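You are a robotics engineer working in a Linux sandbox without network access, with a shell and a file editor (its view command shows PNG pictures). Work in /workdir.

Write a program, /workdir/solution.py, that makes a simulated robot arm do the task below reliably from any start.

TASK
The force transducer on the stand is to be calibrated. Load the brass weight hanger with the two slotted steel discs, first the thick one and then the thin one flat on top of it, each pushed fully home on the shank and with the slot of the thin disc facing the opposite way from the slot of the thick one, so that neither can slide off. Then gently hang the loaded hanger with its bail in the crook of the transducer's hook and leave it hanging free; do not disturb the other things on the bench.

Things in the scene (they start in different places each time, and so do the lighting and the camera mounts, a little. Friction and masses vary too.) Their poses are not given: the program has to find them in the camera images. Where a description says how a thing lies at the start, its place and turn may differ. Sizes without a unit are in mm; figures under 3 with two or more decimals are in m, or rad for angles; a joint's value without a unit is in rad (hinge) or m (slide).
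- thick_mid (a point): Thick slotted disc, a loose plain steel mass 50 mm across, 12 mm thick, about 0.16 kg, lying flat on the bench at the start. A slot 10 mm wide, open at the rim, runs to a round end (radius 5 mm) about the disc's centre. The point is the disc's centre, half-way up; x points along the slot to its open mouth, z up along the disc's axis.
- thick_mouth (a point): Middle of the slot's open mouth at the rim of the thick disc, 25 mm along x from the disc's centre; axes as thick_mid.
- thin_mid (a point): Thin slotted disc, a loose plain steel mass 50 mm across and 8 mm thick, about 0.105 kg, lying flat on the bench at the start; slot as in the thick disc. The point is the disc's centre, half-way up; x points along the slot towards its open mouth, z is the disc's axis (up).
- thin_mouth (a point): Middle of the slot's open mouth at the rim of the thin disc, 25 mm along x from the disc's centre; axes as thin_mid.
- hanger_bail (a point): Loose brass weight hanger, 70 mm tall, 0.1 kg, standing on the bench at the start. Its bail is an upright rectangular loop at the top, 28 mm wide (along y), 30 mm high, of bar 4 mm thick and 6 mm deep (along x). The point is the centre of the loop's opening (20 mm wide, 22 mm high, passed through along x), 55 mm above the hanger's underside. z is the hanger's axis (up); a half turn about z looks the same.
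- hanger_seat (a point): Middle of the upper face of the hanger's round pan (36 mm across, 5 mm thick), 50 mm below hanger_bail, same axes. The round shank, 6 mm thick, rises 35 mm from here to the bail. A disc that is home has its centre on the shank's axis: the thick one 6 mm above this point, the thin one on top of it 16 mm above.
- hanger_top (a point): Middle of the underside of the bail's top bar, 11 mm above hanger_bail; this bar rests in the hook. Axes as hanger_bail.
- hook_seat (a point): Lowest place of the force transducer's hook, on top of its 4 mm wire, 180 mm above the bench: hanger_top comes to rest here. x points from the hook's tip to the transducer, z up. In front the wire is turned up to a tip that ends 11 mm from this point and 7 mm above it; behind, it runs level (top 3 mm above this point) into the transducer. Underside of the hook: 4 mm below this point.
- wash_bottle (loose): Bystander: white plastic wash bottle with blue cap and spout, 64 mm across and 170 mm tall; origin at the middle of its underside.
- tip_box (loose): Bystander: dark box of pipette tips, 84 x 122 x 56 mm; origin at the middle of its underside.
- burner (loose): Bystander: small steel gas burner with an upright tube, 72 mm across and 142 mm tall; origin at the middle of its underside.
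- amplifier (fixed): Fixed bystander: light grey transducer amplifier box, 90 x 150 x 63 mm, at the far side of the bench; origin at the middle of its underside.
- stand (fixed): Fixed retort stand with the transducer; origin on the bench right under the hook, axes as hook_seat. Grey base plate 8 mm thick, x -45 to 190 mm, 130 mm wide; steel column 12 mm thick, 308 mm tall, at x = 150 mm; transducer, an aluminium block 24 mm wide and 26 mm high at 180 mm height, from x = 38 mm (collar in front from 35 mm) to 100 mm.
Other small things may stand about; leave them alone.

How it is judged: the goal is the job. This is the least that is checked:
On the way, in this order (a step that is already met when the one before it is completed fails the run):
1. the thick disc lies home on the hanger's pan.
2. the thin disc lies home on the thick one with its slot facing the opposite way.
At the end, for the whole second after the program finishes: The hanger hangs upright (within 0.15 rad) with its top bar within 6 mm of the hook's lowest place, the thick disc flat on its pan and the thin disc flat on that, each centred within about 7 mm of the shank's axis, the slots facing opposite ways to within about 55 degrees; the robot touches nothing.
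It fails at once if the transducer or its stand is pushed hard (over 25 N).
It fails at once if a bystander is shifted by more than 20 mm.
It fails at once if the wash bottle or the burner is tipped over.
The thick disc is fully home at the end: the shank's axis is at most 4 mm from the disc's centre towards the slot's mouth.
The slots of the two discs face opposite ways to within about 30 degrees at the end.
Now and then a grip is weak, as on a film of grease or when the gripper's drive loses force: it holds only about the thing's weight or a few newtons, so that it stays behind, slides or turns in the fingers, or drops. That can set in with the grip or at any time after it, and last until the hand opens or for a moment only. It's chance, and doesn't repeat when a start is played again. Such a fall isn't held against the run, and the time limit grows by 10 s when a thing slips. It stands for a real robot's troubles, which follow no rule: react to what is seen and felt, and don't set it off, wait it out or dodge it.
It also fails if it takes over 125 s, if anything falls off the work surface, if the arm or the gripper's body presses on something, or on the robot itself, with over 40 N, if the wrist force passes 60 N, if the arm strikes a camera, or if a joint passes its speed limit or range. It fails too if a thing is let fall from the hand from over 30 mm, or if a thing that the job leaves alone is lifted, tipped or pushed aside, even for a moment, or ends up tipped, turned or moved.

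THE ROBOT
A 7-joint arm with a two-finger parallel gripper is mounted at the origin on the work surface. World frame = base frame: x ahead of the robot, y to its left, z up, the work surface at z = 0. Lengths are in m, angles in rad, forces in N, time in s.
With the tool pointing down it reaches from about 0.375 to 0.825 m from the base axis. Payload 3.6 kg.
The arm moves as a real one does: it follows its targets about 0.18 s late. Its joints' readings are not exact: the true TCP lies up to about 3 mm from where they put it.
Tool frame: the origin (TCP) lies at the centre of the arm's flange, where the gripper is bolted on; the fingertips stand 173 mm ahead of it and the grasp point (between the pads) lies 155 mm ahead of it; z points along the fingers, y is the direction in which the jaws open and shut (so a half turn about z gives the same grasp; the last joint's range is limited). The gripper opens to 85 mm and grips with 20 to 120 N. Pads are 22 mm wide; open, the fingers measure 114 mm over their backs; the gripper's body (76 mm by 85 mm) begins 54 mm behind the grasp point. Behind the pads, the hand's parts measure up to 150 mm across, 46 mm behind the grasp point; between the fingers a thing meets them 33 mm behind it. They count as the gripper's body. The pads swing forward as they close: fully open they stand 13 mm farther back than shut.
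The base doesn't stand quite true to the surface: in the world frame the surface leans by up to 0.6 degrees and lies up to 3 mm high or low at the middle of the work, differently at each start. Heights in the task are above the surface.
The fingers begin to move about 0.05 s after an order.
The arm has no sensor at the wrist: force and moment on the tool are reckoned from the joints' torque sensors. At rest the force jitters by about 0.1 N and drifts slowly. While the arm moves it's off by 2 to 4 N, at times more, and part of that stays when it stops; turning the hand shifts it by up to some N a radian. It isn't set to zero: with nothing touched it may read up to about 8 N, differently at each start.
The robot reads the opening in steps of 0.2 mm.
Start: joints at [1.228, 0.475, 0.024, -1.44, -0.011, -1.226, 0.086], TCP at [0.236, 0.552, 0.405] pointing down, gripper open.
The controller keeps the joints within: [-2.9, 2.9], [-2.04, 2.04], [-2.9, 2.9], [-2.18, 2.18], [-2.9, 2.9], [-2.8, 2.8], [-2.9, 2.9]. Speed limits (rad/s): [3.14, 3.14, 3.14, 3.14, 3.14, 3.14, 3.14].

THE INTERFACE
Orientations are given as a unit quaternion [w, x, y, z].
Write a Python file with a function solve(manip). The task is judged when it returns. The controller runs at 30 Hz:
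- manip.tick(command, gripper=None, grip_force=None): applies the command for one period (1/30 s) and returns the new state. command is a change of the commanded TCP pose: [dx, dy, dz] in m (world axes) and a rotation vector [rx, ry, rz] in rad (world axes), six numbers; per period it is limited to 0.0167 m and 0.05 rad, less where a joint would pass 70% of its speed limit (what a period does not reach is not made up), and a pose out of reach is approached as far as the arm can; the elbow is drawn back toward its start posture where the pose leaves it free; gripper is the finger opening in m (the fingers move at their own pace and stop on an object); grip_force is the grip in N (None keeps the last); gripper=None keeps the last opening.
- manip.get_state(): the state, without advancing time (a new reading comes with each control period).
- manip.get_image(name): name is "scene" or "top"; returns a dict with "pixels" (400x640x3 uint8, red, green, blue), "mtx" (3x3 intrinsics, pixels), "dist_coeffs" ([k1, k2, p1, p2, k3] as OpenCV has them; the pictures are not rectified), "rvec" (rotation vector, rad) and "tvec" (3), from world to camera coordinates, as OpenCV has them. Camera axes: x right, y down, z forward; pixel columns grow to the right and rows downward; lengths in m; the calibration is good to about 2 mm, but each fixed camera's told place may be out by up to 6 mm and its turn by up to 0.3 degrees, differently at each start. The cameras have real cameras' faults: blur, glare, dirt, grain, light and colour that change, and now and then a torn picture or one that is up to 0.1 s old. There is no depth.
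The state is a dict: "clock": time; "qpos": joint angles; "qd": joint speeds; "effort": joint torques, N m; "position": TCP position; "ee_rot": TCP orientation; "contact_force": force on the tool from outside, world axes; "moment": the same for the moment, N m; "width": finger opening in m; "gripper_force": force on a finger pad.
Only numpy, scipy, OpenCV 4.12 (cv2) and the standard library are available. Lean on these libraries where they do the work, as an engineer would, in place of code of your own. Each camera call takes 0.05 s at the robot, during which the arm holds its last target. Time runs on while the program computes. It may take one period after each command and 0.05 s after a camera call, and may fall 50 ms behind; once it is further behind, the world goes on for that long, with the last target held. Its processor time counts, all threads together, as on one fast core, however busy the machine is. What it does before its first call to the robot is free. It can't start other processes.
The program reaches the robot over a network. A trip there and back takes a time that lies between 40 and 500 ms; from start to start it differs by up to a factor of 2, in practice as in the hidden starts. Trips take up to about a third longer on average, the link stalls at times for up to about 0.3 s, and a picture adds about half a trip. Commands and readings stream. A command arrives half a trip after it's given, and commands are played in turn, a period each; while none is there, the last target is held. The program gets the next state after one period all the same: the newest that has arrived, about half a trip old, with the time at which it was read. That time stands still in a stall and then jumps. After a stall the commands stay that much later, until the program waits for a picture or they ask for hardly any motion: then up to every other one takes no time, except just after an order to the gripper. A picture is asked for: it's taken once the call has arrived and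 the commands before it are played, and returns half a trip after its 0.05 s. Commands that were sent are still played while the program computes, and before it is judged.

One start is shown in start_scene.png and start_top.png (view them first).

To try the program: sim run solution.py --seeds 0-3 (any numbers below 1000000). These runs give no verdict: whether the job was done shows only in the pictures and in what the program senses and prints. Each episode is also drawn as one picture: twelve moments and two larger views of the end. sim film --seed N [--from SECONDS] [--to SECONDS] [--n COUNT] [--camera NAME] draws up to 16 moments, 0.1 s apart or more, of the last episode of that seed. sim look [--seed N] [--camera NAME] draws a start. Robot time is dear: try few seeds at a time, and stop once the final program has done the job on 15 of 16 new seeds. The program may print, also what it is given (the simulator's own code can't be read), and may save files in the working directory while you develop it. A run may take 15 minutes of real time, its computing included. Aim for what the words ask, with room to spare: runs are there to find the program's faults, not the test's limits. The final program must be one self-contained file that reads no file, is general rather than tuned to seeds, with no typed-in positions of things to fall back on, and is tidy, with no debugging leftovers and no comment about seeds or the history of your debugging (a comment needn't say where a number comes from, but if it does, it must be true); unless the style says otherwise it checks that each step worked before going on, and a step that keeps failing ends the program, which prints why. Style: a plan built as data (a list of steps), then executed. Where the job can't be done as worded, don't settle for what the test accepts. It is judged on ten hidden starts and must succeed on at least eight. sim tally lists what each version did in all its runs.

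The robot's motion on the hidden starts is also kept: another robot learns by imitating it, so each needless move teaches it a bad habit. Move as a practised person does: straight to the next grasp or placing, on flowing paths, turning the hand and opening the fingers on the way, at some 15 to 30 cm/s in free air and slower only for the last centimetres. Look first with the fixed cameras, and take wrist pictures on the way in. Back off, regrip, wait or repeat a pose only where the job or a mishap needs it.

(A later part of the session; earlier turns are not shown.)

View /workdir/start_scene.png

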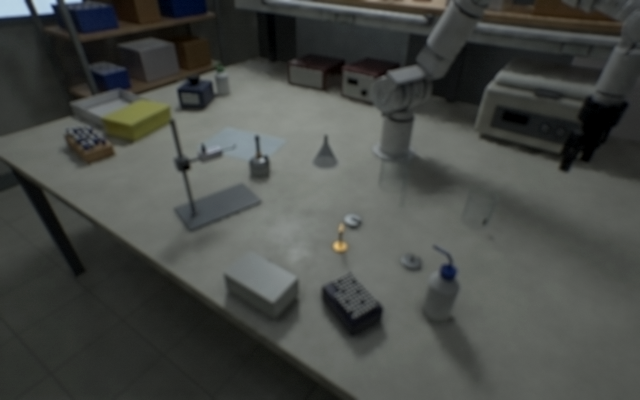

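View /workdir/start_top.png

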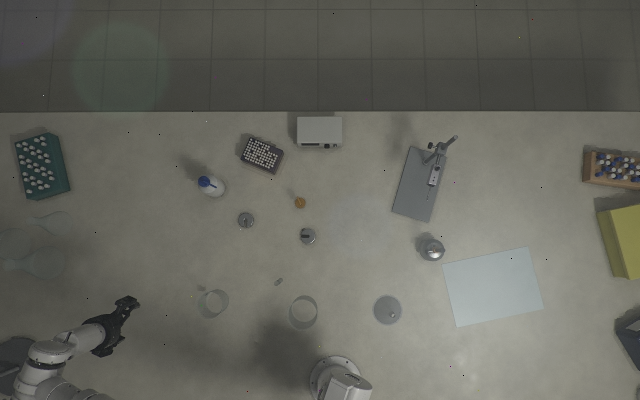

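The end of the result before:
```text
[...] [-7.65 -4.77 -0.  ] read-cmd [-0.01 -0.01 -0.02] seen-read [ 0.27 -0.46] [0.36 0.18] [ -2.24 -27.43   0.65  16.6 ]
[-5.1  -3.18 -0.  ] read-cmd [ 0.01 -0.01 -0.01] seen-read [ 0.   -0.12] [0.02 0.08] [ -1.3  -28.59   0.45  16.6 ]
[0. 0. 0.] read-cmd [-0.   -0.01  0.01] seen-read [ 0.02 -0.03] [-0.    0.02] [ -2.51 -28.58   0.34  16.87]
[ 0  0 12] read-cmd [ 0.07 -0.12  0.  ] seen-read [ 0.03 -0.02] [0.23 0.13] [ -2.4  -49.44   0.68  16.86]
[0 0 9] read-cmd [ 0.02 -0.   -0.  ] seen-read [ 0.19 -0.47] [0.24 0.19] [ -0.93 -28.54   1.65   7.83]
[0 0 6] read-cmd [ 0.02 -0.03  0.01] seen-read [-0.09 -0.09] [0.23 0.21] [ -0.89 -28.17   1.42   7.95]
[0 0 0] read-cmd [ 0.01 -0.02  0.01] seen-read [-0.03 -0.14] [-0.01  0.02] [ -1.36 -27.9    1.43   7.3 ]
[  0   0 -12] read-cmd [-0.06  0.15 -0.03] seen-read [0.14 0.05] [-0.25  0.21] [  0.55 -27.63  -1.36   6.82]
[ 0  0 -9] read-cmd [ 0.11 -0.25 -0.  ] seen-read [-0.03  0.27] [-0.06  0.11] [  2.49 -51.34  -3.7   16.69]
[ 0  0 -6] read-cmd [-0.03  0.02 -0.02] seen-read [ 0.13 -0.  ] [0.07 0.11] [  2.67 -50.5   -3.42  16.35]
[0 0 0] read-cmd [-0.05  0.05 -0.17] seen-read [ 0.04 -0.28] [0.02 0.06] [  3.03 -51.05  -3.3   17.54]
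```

```bash
cd /workdir; cat >> vis.py <<'E'

RING = np.array([unit(a) for a in np.linspace(0, 2 * np.pi, 20, endpoint=False)])

def cylinder(xy, r, z0, z1):
    return np.vstack([at(xy + r * RING, z0), at(xy + r * RING, z1)])

def block(xs, ys, zs):
    return np.array([[x, y, z] for x in xs for y in ys for z in zs])

def placed(points, xy, yaw, z=0.0):
    c, s = unit(yaw)
    return points @ np.array([[c, s, 0], [-s, c, 0], [0, 0, 1]]) + at(xy, z)

G=np.array([37.5,50,38,15,72,18,15,86, 6,10, 5,10, 5,19, 6,13, 8,11,44.5, 0,0,0])
def hand_solids(width):
    reach = width * 500 - 5.7
    swing = complex(reach, np.sqrt(57.5 ** 2 - reach ** 2))
    drive, inner = 30.6 + 65.7j, 13.2 + 71.7j
    knuckle = drive + (31.5 - 3.8j) * swing / (37 + 44j)
    joint = inner + swing
    heel = joint + 18 - 6.5j

    def link(a, b, r, depth):
        yz = np.vstack([[p.real, p.imag] + r * RING[::2] for p in (a, b)])
        return np.vstack([np.insert(yz, 0, x, axis=1) for x in (-depth, depth)])

    finger = [link(drive, knuckle, G[8], G[9]), link(knuckle+G[19], heel+G[19], G[10], G[11]), link(inner+G[20], joint+G[20], G[12], G[13]),
              link(heel, joint+G[21]*1j, G[14], G[15]),
              block((-G[17], G[17]), (width * 500, width * 500 + G[16]), (joint.imag, joint.imag + G[18]))]
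    waist = block((-G[3], G[3]), (-G[2], G[2]), (G[1], G[4]))
    body = [cylinder(np.zeros(2), G[0], 0, G[1]), np.vstack([waist, block((-G[6], G[6]), (-G[5], G[5]), (G[7],))])]
    return [s / 1000 for s in body + finger + [f * [1, -1, 1] for f in finger]]

def hand_in_world(state):
    r = Rotation.from_quat(state["ee_rot"], scalar_first=True)
    return [r.apply(s) + state["position"] for s in hand_solids(state["width"])]

def silhouette(photo, uv, solids, blur, fine=6):
    h, w = uv.shape[:2]
    canvas = np.zeros((h * fine, w * fine), np.uint8)
    for solid in solids:
        p = (photo.project(solid) - uv[0, 0] + 0.5) * fine - 0.5
        cv2.fillConvexPoly(canvas, cv2.convexHull(np.round(p * 16).astype(np.int32)), 255, shift=4)
    mask = cv2.resize(canvas, (w, h), interpolation=cv2.INTER_AREA) / 255.0
    return cv2.GaussianBlur(mask, (0, 0), blur) if blur else mask

def shifted(image, duv):
    return ndimage.shift(image, duv[::-1], order=1, mode="nearest")
E
cat > g1.py <<'E'
from vis import *
import vis,pickle
np.set_printoptions(precision=2,suppress=True,linewidth=200)
pics=pickle.load(open('data/e1.pkl','rb'));log=pics[0]
aft=lambda log,p:next((l[2] for l in log if l[2]['clock']>p[0]['clock']+.5),p[0])
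O=[(aft(log,p),Photo([p[1]]),Photo([pics[1][0][1]])) for p in pics[1][1:]]
log,p2=pickle.load(open('data/e2.pkl','rb'));O.append((p2[1][0],Photo([p2[1][1]]),Photo([p2[0][1]])))
for s in (0,1,2,3):
    d=pickle.load(open(f'data/s{s}.pkl','rb'));O.append((d['state'],Photo(d['top'][:3]),None))
W=[]
for s,ph,bg in O:
    rgb,uv=ph.window(np.vstack(hand_in_world(s)),9)
    r=Rotation.from_quat(s['ee_rot'],scalar_first=True)
    w=1-silhouette(ph,uv,[r.apply(cylinder(np.zeros(2),.05,-.2,.005))+s['position']],1)
    W.append((rgb.mean(2),uv,w,bg.rgb.mean(2)[uv[...,1],uv[...,0]]/100 if bg else 1))
def res(x,show=False):
    vis.G[:]=x[:22];out=[];T=[]
    for i,((s,ph,bg),(g,uv,w,b)) in enumerate(zip(O,W)):
        m=shifted(silhouette(ph,uv,hand_in_world(s),x[22] if bg else .4),x[24+2*i:26+2*i])
        gam=x[23];d=(g/100)**gam
        L=[f*b**gam*(1-m) for f in ramps(uv)]+[m*f for f in ramps(uv)]
        e,sh=regress(L,d,w);mod=np.maximum(np.tensordot(sh[:,0],L,1),1e-4)**(1/gam)*100
        out.append(((g-mod)*w).ravel())
        if show:T.append(np.hstack([cv2.resize(np.clip(q,0,255).astype(np.uint8),(300,300),interpolation=0) for q in(g*1.5,128+3*(g-mod)*w)]))
    if show:cv2.imwrite('pics/a.png',np.vstack([np.hstack(T[i:i+3]) for i in range(0,12,3)]))
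    return np.concatenate(out+[(x[:22]-G0)*3])
G0=vis.G.copy();x=np.r_[G0,1.4,1,np.zeros(24)]
st=np.r_[np.full(22,.6),.05,.05,np.full(24,.1)]
f=lambda y:res(np.r_[x[:24],y])
x[24:]=optimize.least_squares(f,x[24:],lambda y:optimize.approx_fprime(y,f,.2),max_nfev=15).x
r=optimize.least_squares(res,x,lambda x:optimize.approx_fprime(x,res,st),loss='soft_l1',f_scale=5,max_nfev=20,x_scale=st)
print(r.x[:24],r.x[24:].reshape(-1,2),r.fun.std());res(r.x,True)
E
OMP_NUM_THREADS=1 python3 g1.py
cat > v.py <<'E'
from vis import *
import pickle
T=[]
for s in (25,14,9,13):
    d=pickle.load(open(f'data/s{s}.pkl','rb'));r=[]
    for c in('top','scene'):
      for p in([.3,.2,.04],[.65,.36,.08]):
        ph=Photo(d[c]);q=cv2.getRectSubPix(ph.rgb.astype(np.uint8),(95,95),tuple(ph.project(np.array(p)).round()))[...,::-1]
        r.append(cv2.resize(np.clip((q/np.median(q)-1)*250+160,0,255).astype(np.uint8),None,fx=5,fy=5,interpolation=2))
    T.append(np.hstack(r))
cv2.imwrite('pics/b.png',np.vstack(T))
E
python3 v.py
```

View /workdir/pics/a.png

View /workdir/pics/b.png

```text
[36.04 43.98 36.67  7.33 74.63 17.56 12.13 95.85  3.66  4.42  4.9  11.69  3.73 14.96  3.67  6.87  9.04  8.17 40.17 -0.45  0.77 -1.17  1.68  1.12] [[-0.62  3.51]
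 [-0.89  2.5 ]
 [-0.81  1.37]
 [-1.52  2.37]
 [-0.99  2.02]
 [-0.77  2.03]
 [-1.09  1.93]
 [-1.27  2.28]
 [-1.04 -4.03]
 [-3.09  0.44]
 [-0.62 -3.65]
 [ 1.02 -1.4 ]] 8.123594260866405
```

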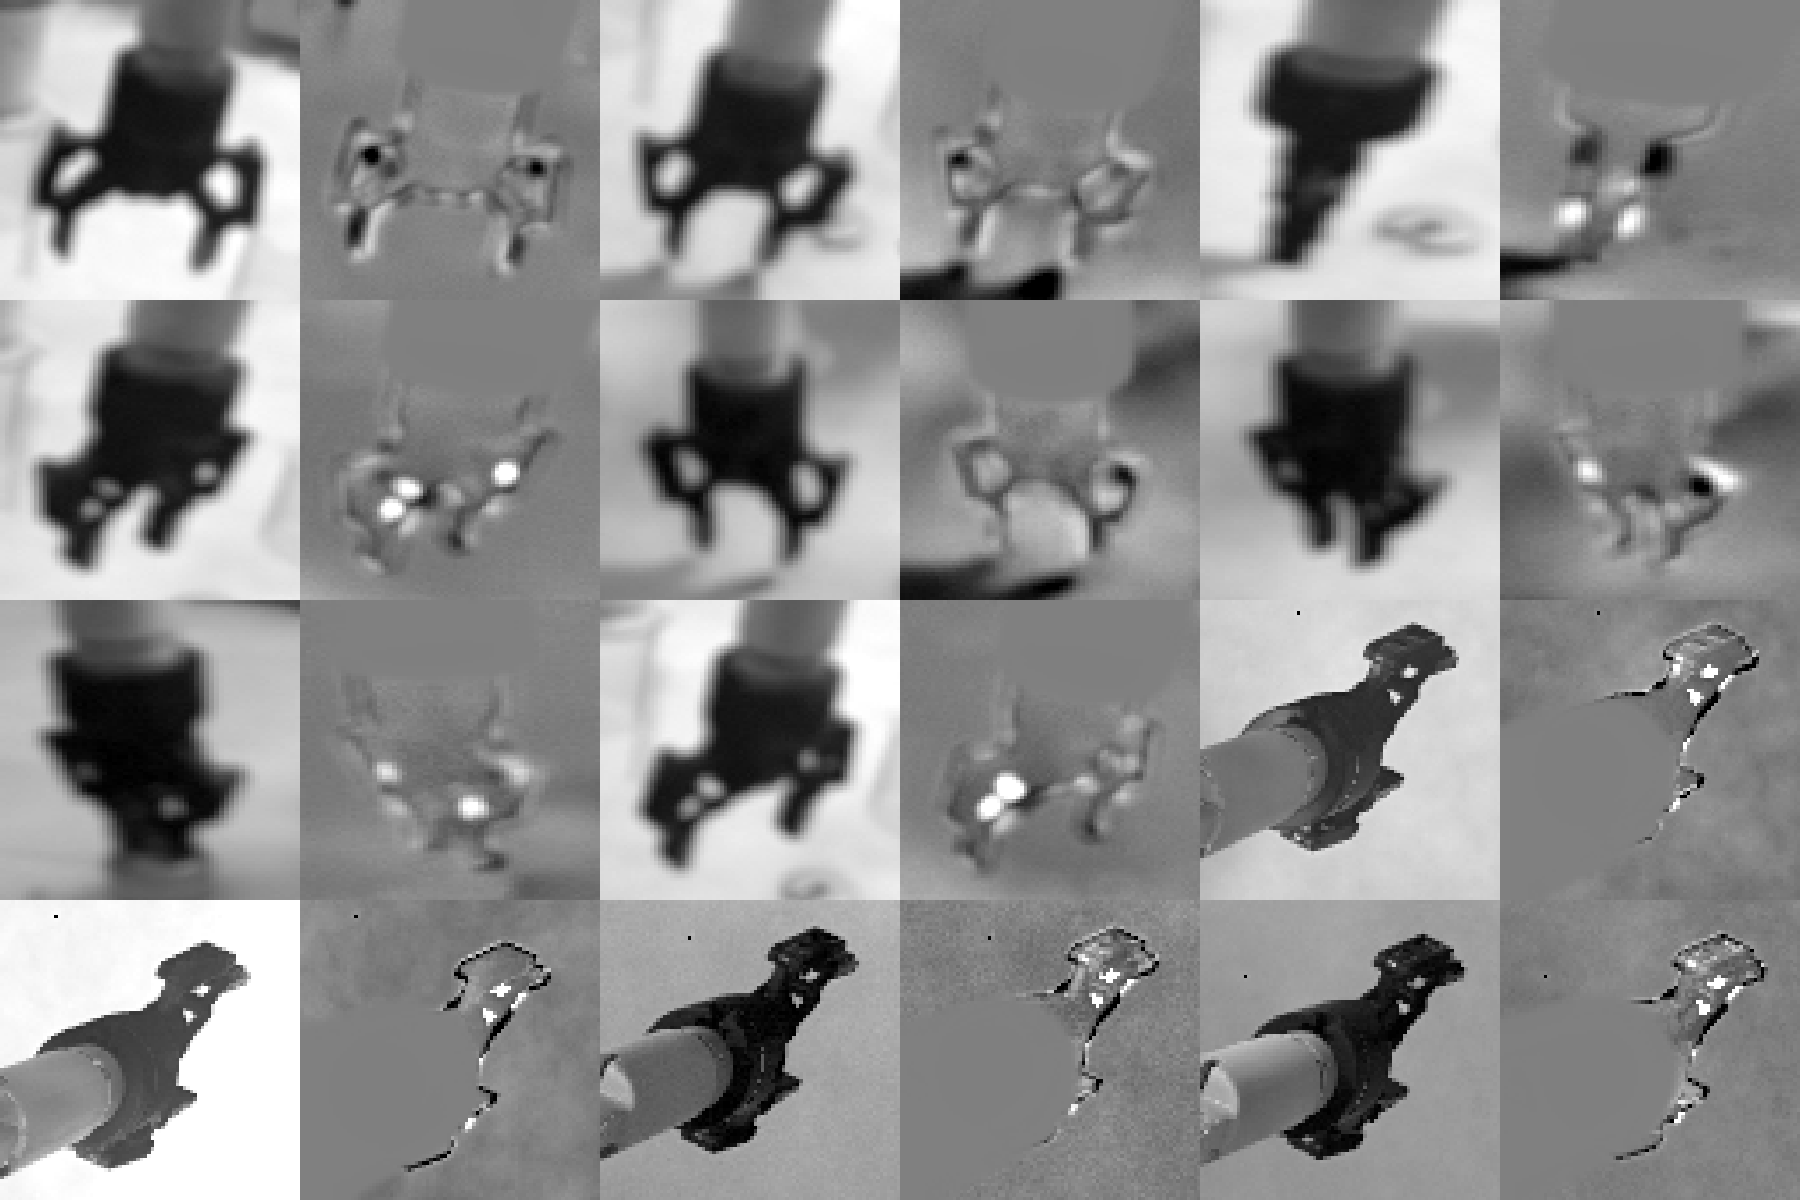

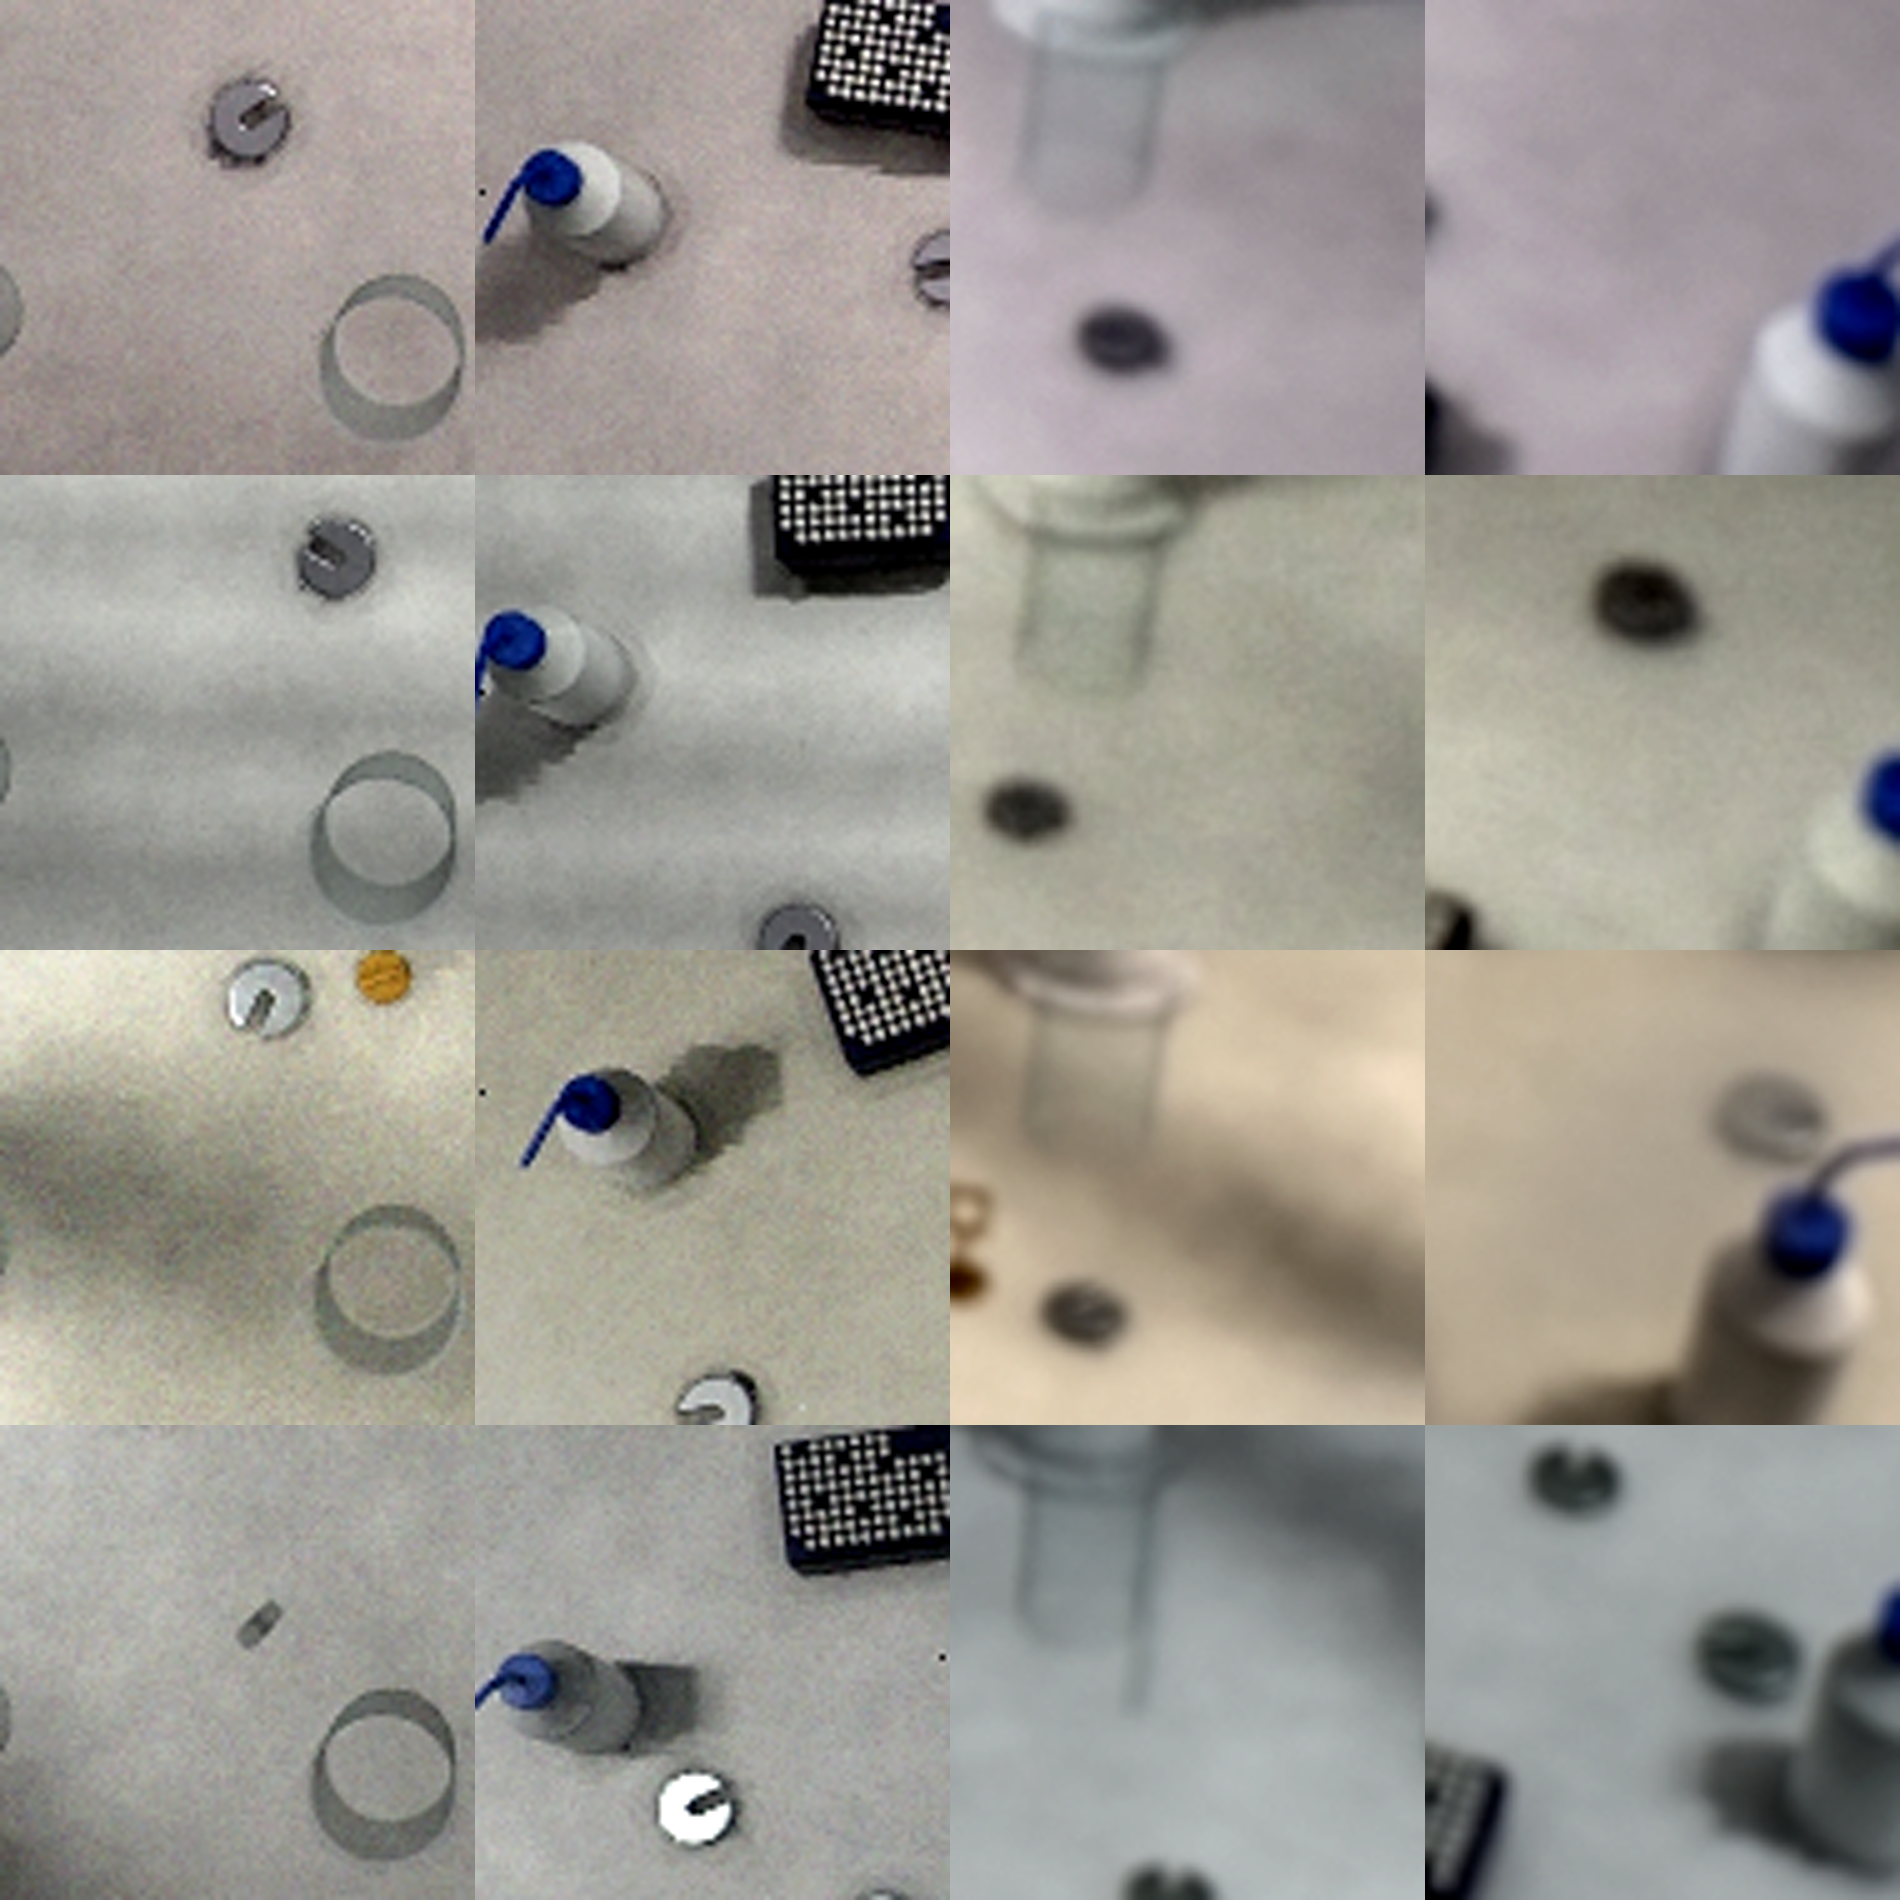

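```bash
cd /workdir; python3 - <<'E'
s=open('exp1.py').read()
s=s.replace("def down(yaw): return Ro.from_euler('z',yaw)*Ro.from_euler('x',np.pi)","def down(y): return Ro.from_euler('x',y[1])*Ro.from_euler('z',y[0])*Ro.from_euler('x',np.pi)")
s=s[:s.index("    print(s['position']);pic()")]+'''
    pic()
    go([.50,.12,.78],(np.pi/2,-np.pi/2),4,hold=40);pic()
    go([.50,.12,.78],(np.pi/2,-np.pi/2),.5,.05,hold=30);pic()
    go([.50,.12,.78],(np.pi/4,-np.pi/2),1.5,hold=30);pic()
    go([.50,.12,.78],(0,-np.pi/2),1.5,hold=30);pic()
    pickle.dump((log,pics),open('data/e3.pkl','wb'))
'''
open('exp3.py','w').write(s)
E
sim run exp3.py --seeds 1
cat > v.py <<'E'
from vis import *
import pickle
log,pics=pickle.load(open('data/e3.pkl','rb'));T=[]
for s,a,b in pics[1:]:
    ph=Photo([b]);r=Rotation.from_quat(s['ee_rot'],scalar_first=True).as_matrix()
    z=r[:,2];v=s['position']+.1*z-ph.eye;y=np.cross(z,v);y/=np.linalg.norm(y)
    Z,Y=np.mgrid[-10:185:.2,-90:90:.2]/1000
    uv=ph.project(s['position']+Z[...,None]*z+Y[...,None]*y).astype(np.float32)
    q=(255*(cv2.remap(ph.rgb,uv,None,2).clip(0,255)/255)**.6).astype(np.uint8)[...,::-1].copy()
    for k in range(0,190,10):cv2.putText(q,str(k),(0,(k+10)*5+4),0,.4,(0,0,255));q[(k+10)*5,::50]=(0,0,255);q[(k+10)*5,1::50]=(0,0,255);q[(k+10)*5+1,::50]=(0,0,255)
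    q[::3,450]=(0,0,255);T.append(q)
cv2.imwrite('pics/a.png',np.vstack([np.hstack(T[:2]),np.hstack(T[2:])]))
E
python3 v.py
```

View /workdir/pics/a.png

```text
seed 1: ran (17.87 s)
  peaks (forces smoothed over 0.04 s; joint_speed as a share of its limit): {'wrist_N': 0.92, 'joint_speed': 0.34}
  printed:
    6.12 [ 3.35 -2.02  2.61] [ 3.7 -5.   4.6] [-0.5  3.1 -1. ] [ 0.75  0.47 -0.53 -1.08 -1.36 -1.86 -1.64] 0.08543999999999999
    8.57 [ 3.39 -2.2   2.61] [ 3.7 -5.1  4.2] [-0.9  3.4 -0.2] [ 0.8   0.5  -0.64 -1.06 -1.29 -1.82 -1.65] 0.050018
    12.02 [ 3.39 -2.21  2.61] [-0.3 -5.7  5.6] [ 0.3  1.2 -0.3] [ 0.86  0.56 -0.8  -1.05 -1.2  -1.75 -0.89] 0.050018
    15.47 [ 3.39 -2.21  2.61] [-4.2 -5.1  3.7] [-3.6  2.4 -0.3] [ 0.89  0.59 -0.89 -1.04 -1.14 -1.71 -0.11] 0.050018
seed 1 drawn, picture: /workdir/pics/film_32_1.png
1 run
```

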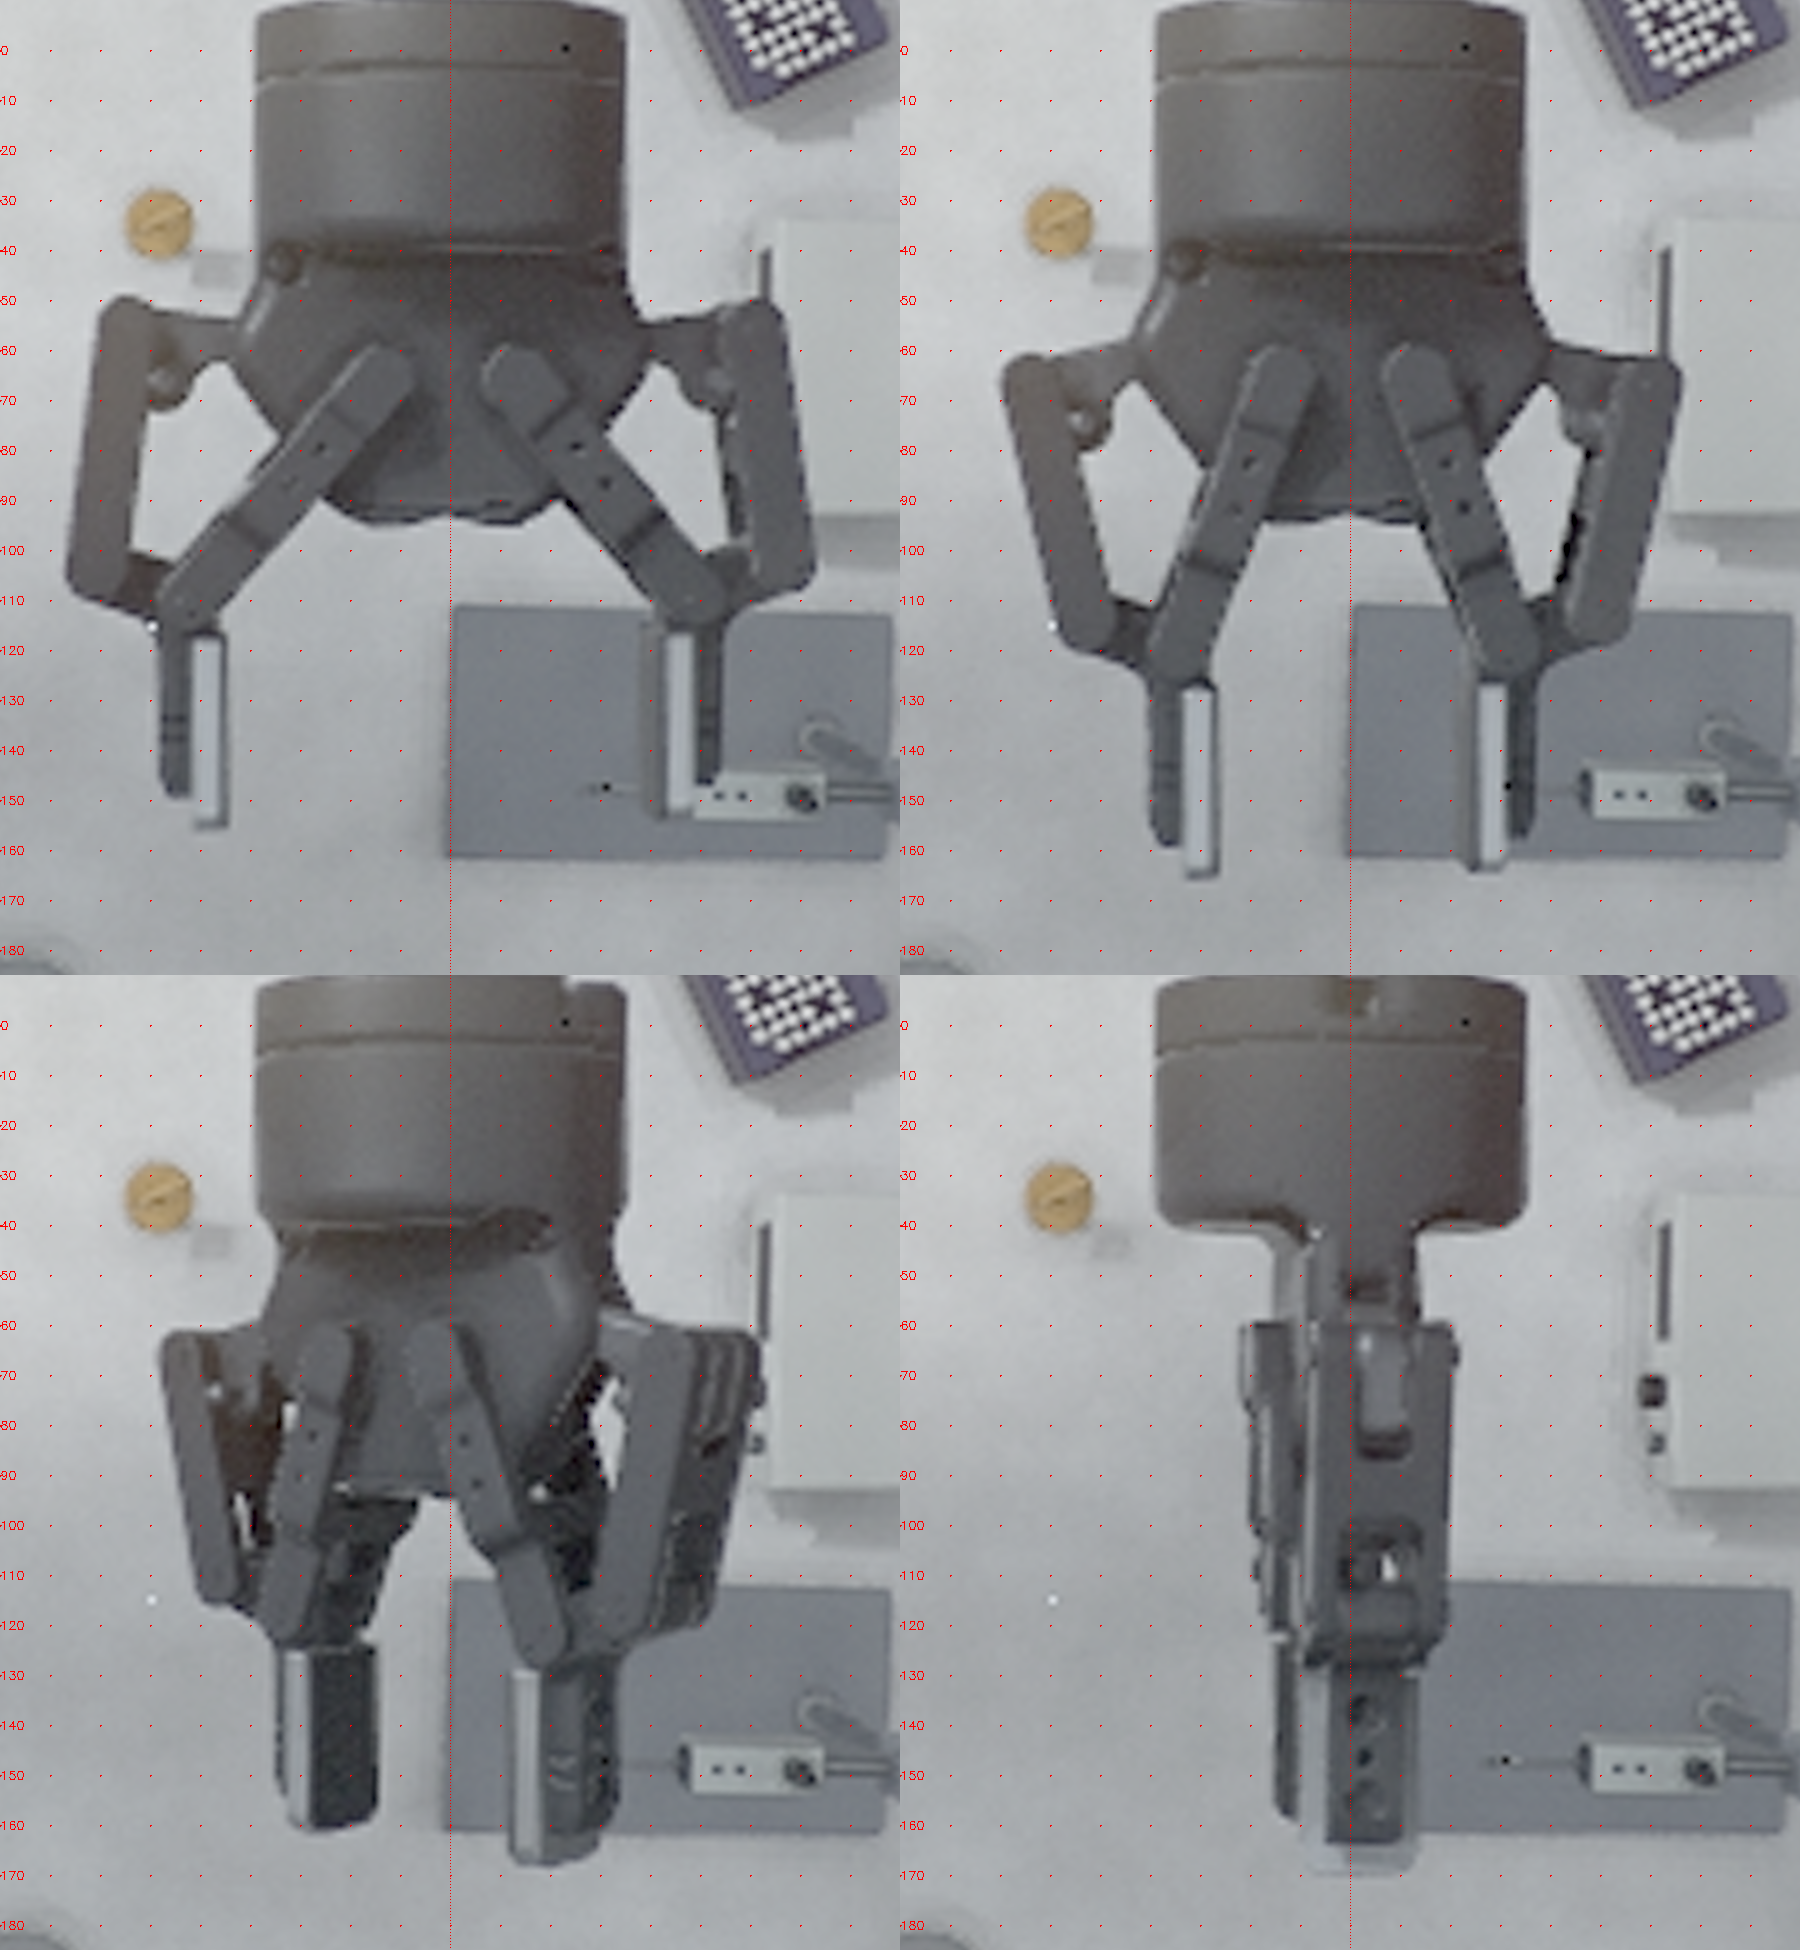

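```bash
cd /workdir; python3 - <<'E'
s=open('vis.py').read()
a=s.index('G=np.array');b=s.index('def silhouette')
s=s[:a]+'''
def finger_swing(width):
    reach = width * 500 - 5.7
    return complex(reach, np.sqrt(57.5 ** 2 - reach ** 2))

def hand_solids(state):
    gap, swing = state["width"] * 500, finger_swing(state["width"])
    drive, inner, turn = 30.6 + 65.7j, 13.2 + 71.7j, swing / (37 + 44j)
    knuckle, joint = drive + (31.5 - 3.8j) * turn, inner + swing
    heel = joint + 18 - 6.5j

    def link(a, b, r, xs):
        yz = np.vstack([[p.real, p.imag] + r * RING[::2] for p in (a, b)])
        return np.vstack([np.column_stack([np.full(len(yz), x), yz]) for x in xs])

    def ladder(a, b, x0, x1):
        return [link(a, b, 5.7, (x0, x1)), link(a, b, 5.7, (-x0, -x1)),
                link(a + 0.45 * (b - a), a + 0.6 * (b - a), 5.7, (-x1, x1))]

    finger = ladder(knuckle, heel, 7, 13) + ladder(inner, joint, 13, 18.5) + [
        link(drive, knuckle, 4.2, (-5, 5)), link(knuckle, drive + (25 + 7.5j) * turn, 4.7, (-5, 5)),
        link(heel, joint, 5.7, (-7, 7)), link(joint, joint, 5, (-13, 13)),
        block((-7.5, 7.5), (gap + 7, gap + 13), joint.imag + np.array([0, 38.5])),
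        block((-11, 11), (gap, gap + 0.7), joint.imag + np.array([7, 44.5]))]
    pad = [block((-11, 11), (gap, gap + 7), joint.imag + np.array([7, 44.5]))]
    body = [cylinder(np.zeros(2), 37.3, 0, 46.5),
            np.vstack([block((-14, 14), (-y, y), (z,)) for y, z in ((35, 47), (41.5, 66), (22, 96), (15, 100))])]
    rot = Rotation.from_quat(state["ee_rot"], scalar_first=True).as_matrix()
    pair = lambda parts: parts + [p * [1, -1, 1] for p in parts]
    return [[p / 1000 @ rot.T + state["position"] for p in parts] for parts in (body + pair(finger), pair(pad))]

'''+s[b:]+'''
def fit_hand(photo, state, blur, guess=(0, 0), hidden=(), gam=1.0):
    dark, pads = hand_solids(state)
    rgb, uv = photo.window(np.vstack(dark), 8)
    wrist = cylinder(state["position"][:2], 0.055, state["position"][2] - 0.005, state["position"][2] + 0.2)
    body = silhouette(photo, uv, dark, 0)
    light = silhouette(photo, uv, pads, 0) * (1 - body)
    weight = 1 - silhouette(photo, uv, [wrist, *hidden], 1.0, 2)
    data = (rgb.mean(2) / 100) ** gam
    flat = ramps(uv)
    core = cv2.GaussianBlur(body, (0, 0), blur)[7:-7, 7:-7].astype(np.float32)
    match = cv2.matchTemplate(data.astype(np.float32), -core, cv2.TM_CCOEFF_NORMED)
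    guess = np.array(cv2.minMaxLoc(match)[3]) - 7.0
    weight = weight * shifted(cv2.dilate(body, np.ones((9, 9))), guess)

    def draw(p):
        m, l = (cv2.GaussianBlur(shifted(a, p[:2]), (0, 0), max(p[2], 0.2)) for a in (body, light))
        return flat + [m * f for f in flat] + [l, flat[2] ** 2, flat[1] ** 2, flat[1]*flat[2]]

    p, shades, model = fit_layers(draw, data, [*guess, blur], [1, 1, 0.3], weight)
    return p, data, model[...,0], weight
'''
open('vis.py','w').write(s)
E
cat > g1.py <<'E'
from vis import *
import vis,pickle,time
np.set_printoptions(precision=2,suppress=True,linewidth=200)
pics=pickle.load(open('data/e1.pkl','rb'));log=pics[0]
aft=lambda log,p:next((l[2] for l in log if l[2]['clock']>p[0]['clock']+.5),p[0])
O=[(aft(log,p),Photo([p[1]]),1.5) for p in pics[1][1:]]
log,p2=pickle.load(open('data/e2.pkl','rb'));O.append((p2[1][0],Photo([p2[1][1]]),1.5))
for s in (0,1,2,3):
    d=pickle.load(open(f'data/s{s}.pkl','rb'));O.append((d['state'],Photo(d['top'][:3]),.4))
for gam in(2.2,1.5,1):
  T=[]
  for s,ph,b in O:
    t=time.time();p,g,mod,w=fit_hand(ph,s,b,gam=gam);g=100*g**(1/gam);mod=100*mod.clip(0)**(1/gam);print(gam,p,((g-mod)*w).std().round(2),s['position'],round(time.time()-t,3))
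    T.append(np.hstack([cv2.resize(np.clip(q,0,255).astype(np.uint8),(300,300),interpolation=0) for q in(g*1.5,128+3*(g-mod)*w)]))
cv2.imwrite('pics/a.png',np.vstack([np.hstack(T[i:i+3]) for i in range(0,12,3)]))
P=[]
for s in range(28):
    d=pickle.load(open(f'data/s{s}.pkl','rb'));P.append(fit_hand(Photo(d['top'][:3]),d['state'],.4)[0])
print(np.array(P).T,np.mean(P,0),np.std(P,0))
E
OMP_NUM_THREADS=1 python3 g1.py
```

View /workdir/pics/a.png

```text
2.2 [-0.67  3.1   1.63] 8.41 [0.48 0.3  0.33] 0.039
2.2 [-0.93  2.26  1.73] 7.19 [0.48 0.3  0.18] 0.024
2.2 [-0.71  0.82  1.65] 8.12 [0.48 0.3  0.2 ] 0.025
2.2 [-1.48  1.99  1.62] 9.14 [0.48 0.3  0.28] 0.024
2.2 [-0.78  1.99  1.74] 6.96 [ 0.52 -0.    0.19] 0.019
2.2 [-0.89  2.38  1.6 ] 8.29 [ 0.52 -0.    0.23] 0.02
2.2 [-1.27  2.04  1.56] 10.31 [ 0.55 -0.14  0.34] 0.018
2.2 [-1.24  1.73  1.69] 9.39 [0.48 0.3  0.25] 0.025
2.2 [-1.88 -3.54  0.39] 9.69 [0.23 0.55 0.4 ] 0.028
2.2 [-3.85  0.7   0.29] 9.18 [0.23 0.55 0.4 ] 0.027
2.2 [-1.36 -3.35  0.37] 8.84 [0.24 0.55 0.4 ] 0.025
2.2 [ 0.26 -1.34  0.35] 8.63 [0.24 0.55 0.4 ] 0.026
1.5 [-0.65  3.09  1.82] 7.18 [0.48 0.3  0.33] 0.026
1.5 [-0.9   2.27  1.87] 7.02 [0.48 0.3  0.18] 0.025
1.5 [-0.55  0.4   1.97] 7.86 [0.48 0.3  0.2 ] 0.023
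1.5 [-1.49  1.86  1.97] 8.47 [0.48 0.3  0.28] 0.028
1.5 [-0.81  1.86  1.79] 6.87 [ 0.52 -0.    0.19] 0.02
1.5 [-0.85  2.12  1.77] 7.49 [ 0.52 -0.    0.23] 0.021
1.5 [-1.25  1.83  1.96] 8.28 [ 0.55 -0.14  0.34] 0.025
1.5 [-1.2   1.64  2.12] 9.07 [0.48 0.3  0.25] 0.027
1.5 [-1.98 -3.56  0.47] 9.76 [0.23 0.55 0.4 ] 0.03
1.5 [-3.86  0.71  0.36] 9.28 [0.23 0.55 0.4 ] 0.024
1.5 [-1.49 -3.37  0.42] 8.57 [0.24 0.55 0.4 ] 0.029
1.5 [ 0.1  -1.38  0.46] 8.5 [0.24 0.55 0.4 ] 0.03
1 [-0.62  3.08  2.08] 8.67 [0.48 0.3  0.33] 0.026
1 [-0.88  2.24  2.05] 8.43 [0.48 0.3  0.18] 0.022
1 [-0.4   0.14  2.49] 8.46 [0.48 0.3  0.2 ] 0.029
1 [-1.48  1.79  2.44] 9.57 [0.48 0.3  0.28] 0.028
1 [-0.79  1.83  1.92] 7.87 [ 0.52 -0.    0.19] 0.019
1 [-0.73  1.94  2.03] 8.34 [ 0.52 -0.    0.23] 0.021
1 [-1.13  1.74  2.82] 8.39 [ 0.55 -0.14  0.34] 0.03
1 [-1.14  1.61  2.49] 10.15 [0.48 0.3  0.25] 0.03
1 [-2.14 -3.59  0.46] 9.96 [0.23 0.55 0.4 ] 0.033
1 [-3.86  0.71  0.39] 9.46 [0.23 0.55 0.4 ] 0.024
1 [-1.69 -3.4   0.51] 8.65 [0.24 0.55 0.4 ] 0.034
1 [-0.06 -1.43  0.51] 8.64 [0.24 0.55 0.4 ] 0.029
[[-2.14 -3.86 -1.69 -0.06 -0.96 -1.18 -0.08  0.48 -0.37 -2.1  -1.04 -0.72 -1.96 -2.38 -2.75 -2.14  0.62 -3.17 -1.24 -1.98  0.3  -4.17 -1.08  0.04 -3.5   0.4  -1.31  0.51]
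 [-3.59  0.71 -3.4  -1.43 -1.28 -1.99  0.12 -0.13 -1.85 -4.41 -1.9   1.64 -1.92 -2.39  0.61 -0.73 -0.4   1.1  -2.22 -2.32 -0.48 -2.62 -0.85 -2.04  0.8   0.62  0.35 -2.64]
 [ 0.46  0.39  0.51  0.51  0.6   0.53  0.63  0.43  0.57  0.5   0.52 -0.23  0.54  0.4   0.03  0.43  0.47  0.46  0.51  0.55  0.37  0.43  0.54  0.54  0.41  0.38  0.47  0.41]] [-1.34 -1.16  0.44] [1.35 1.53 0.17]
```

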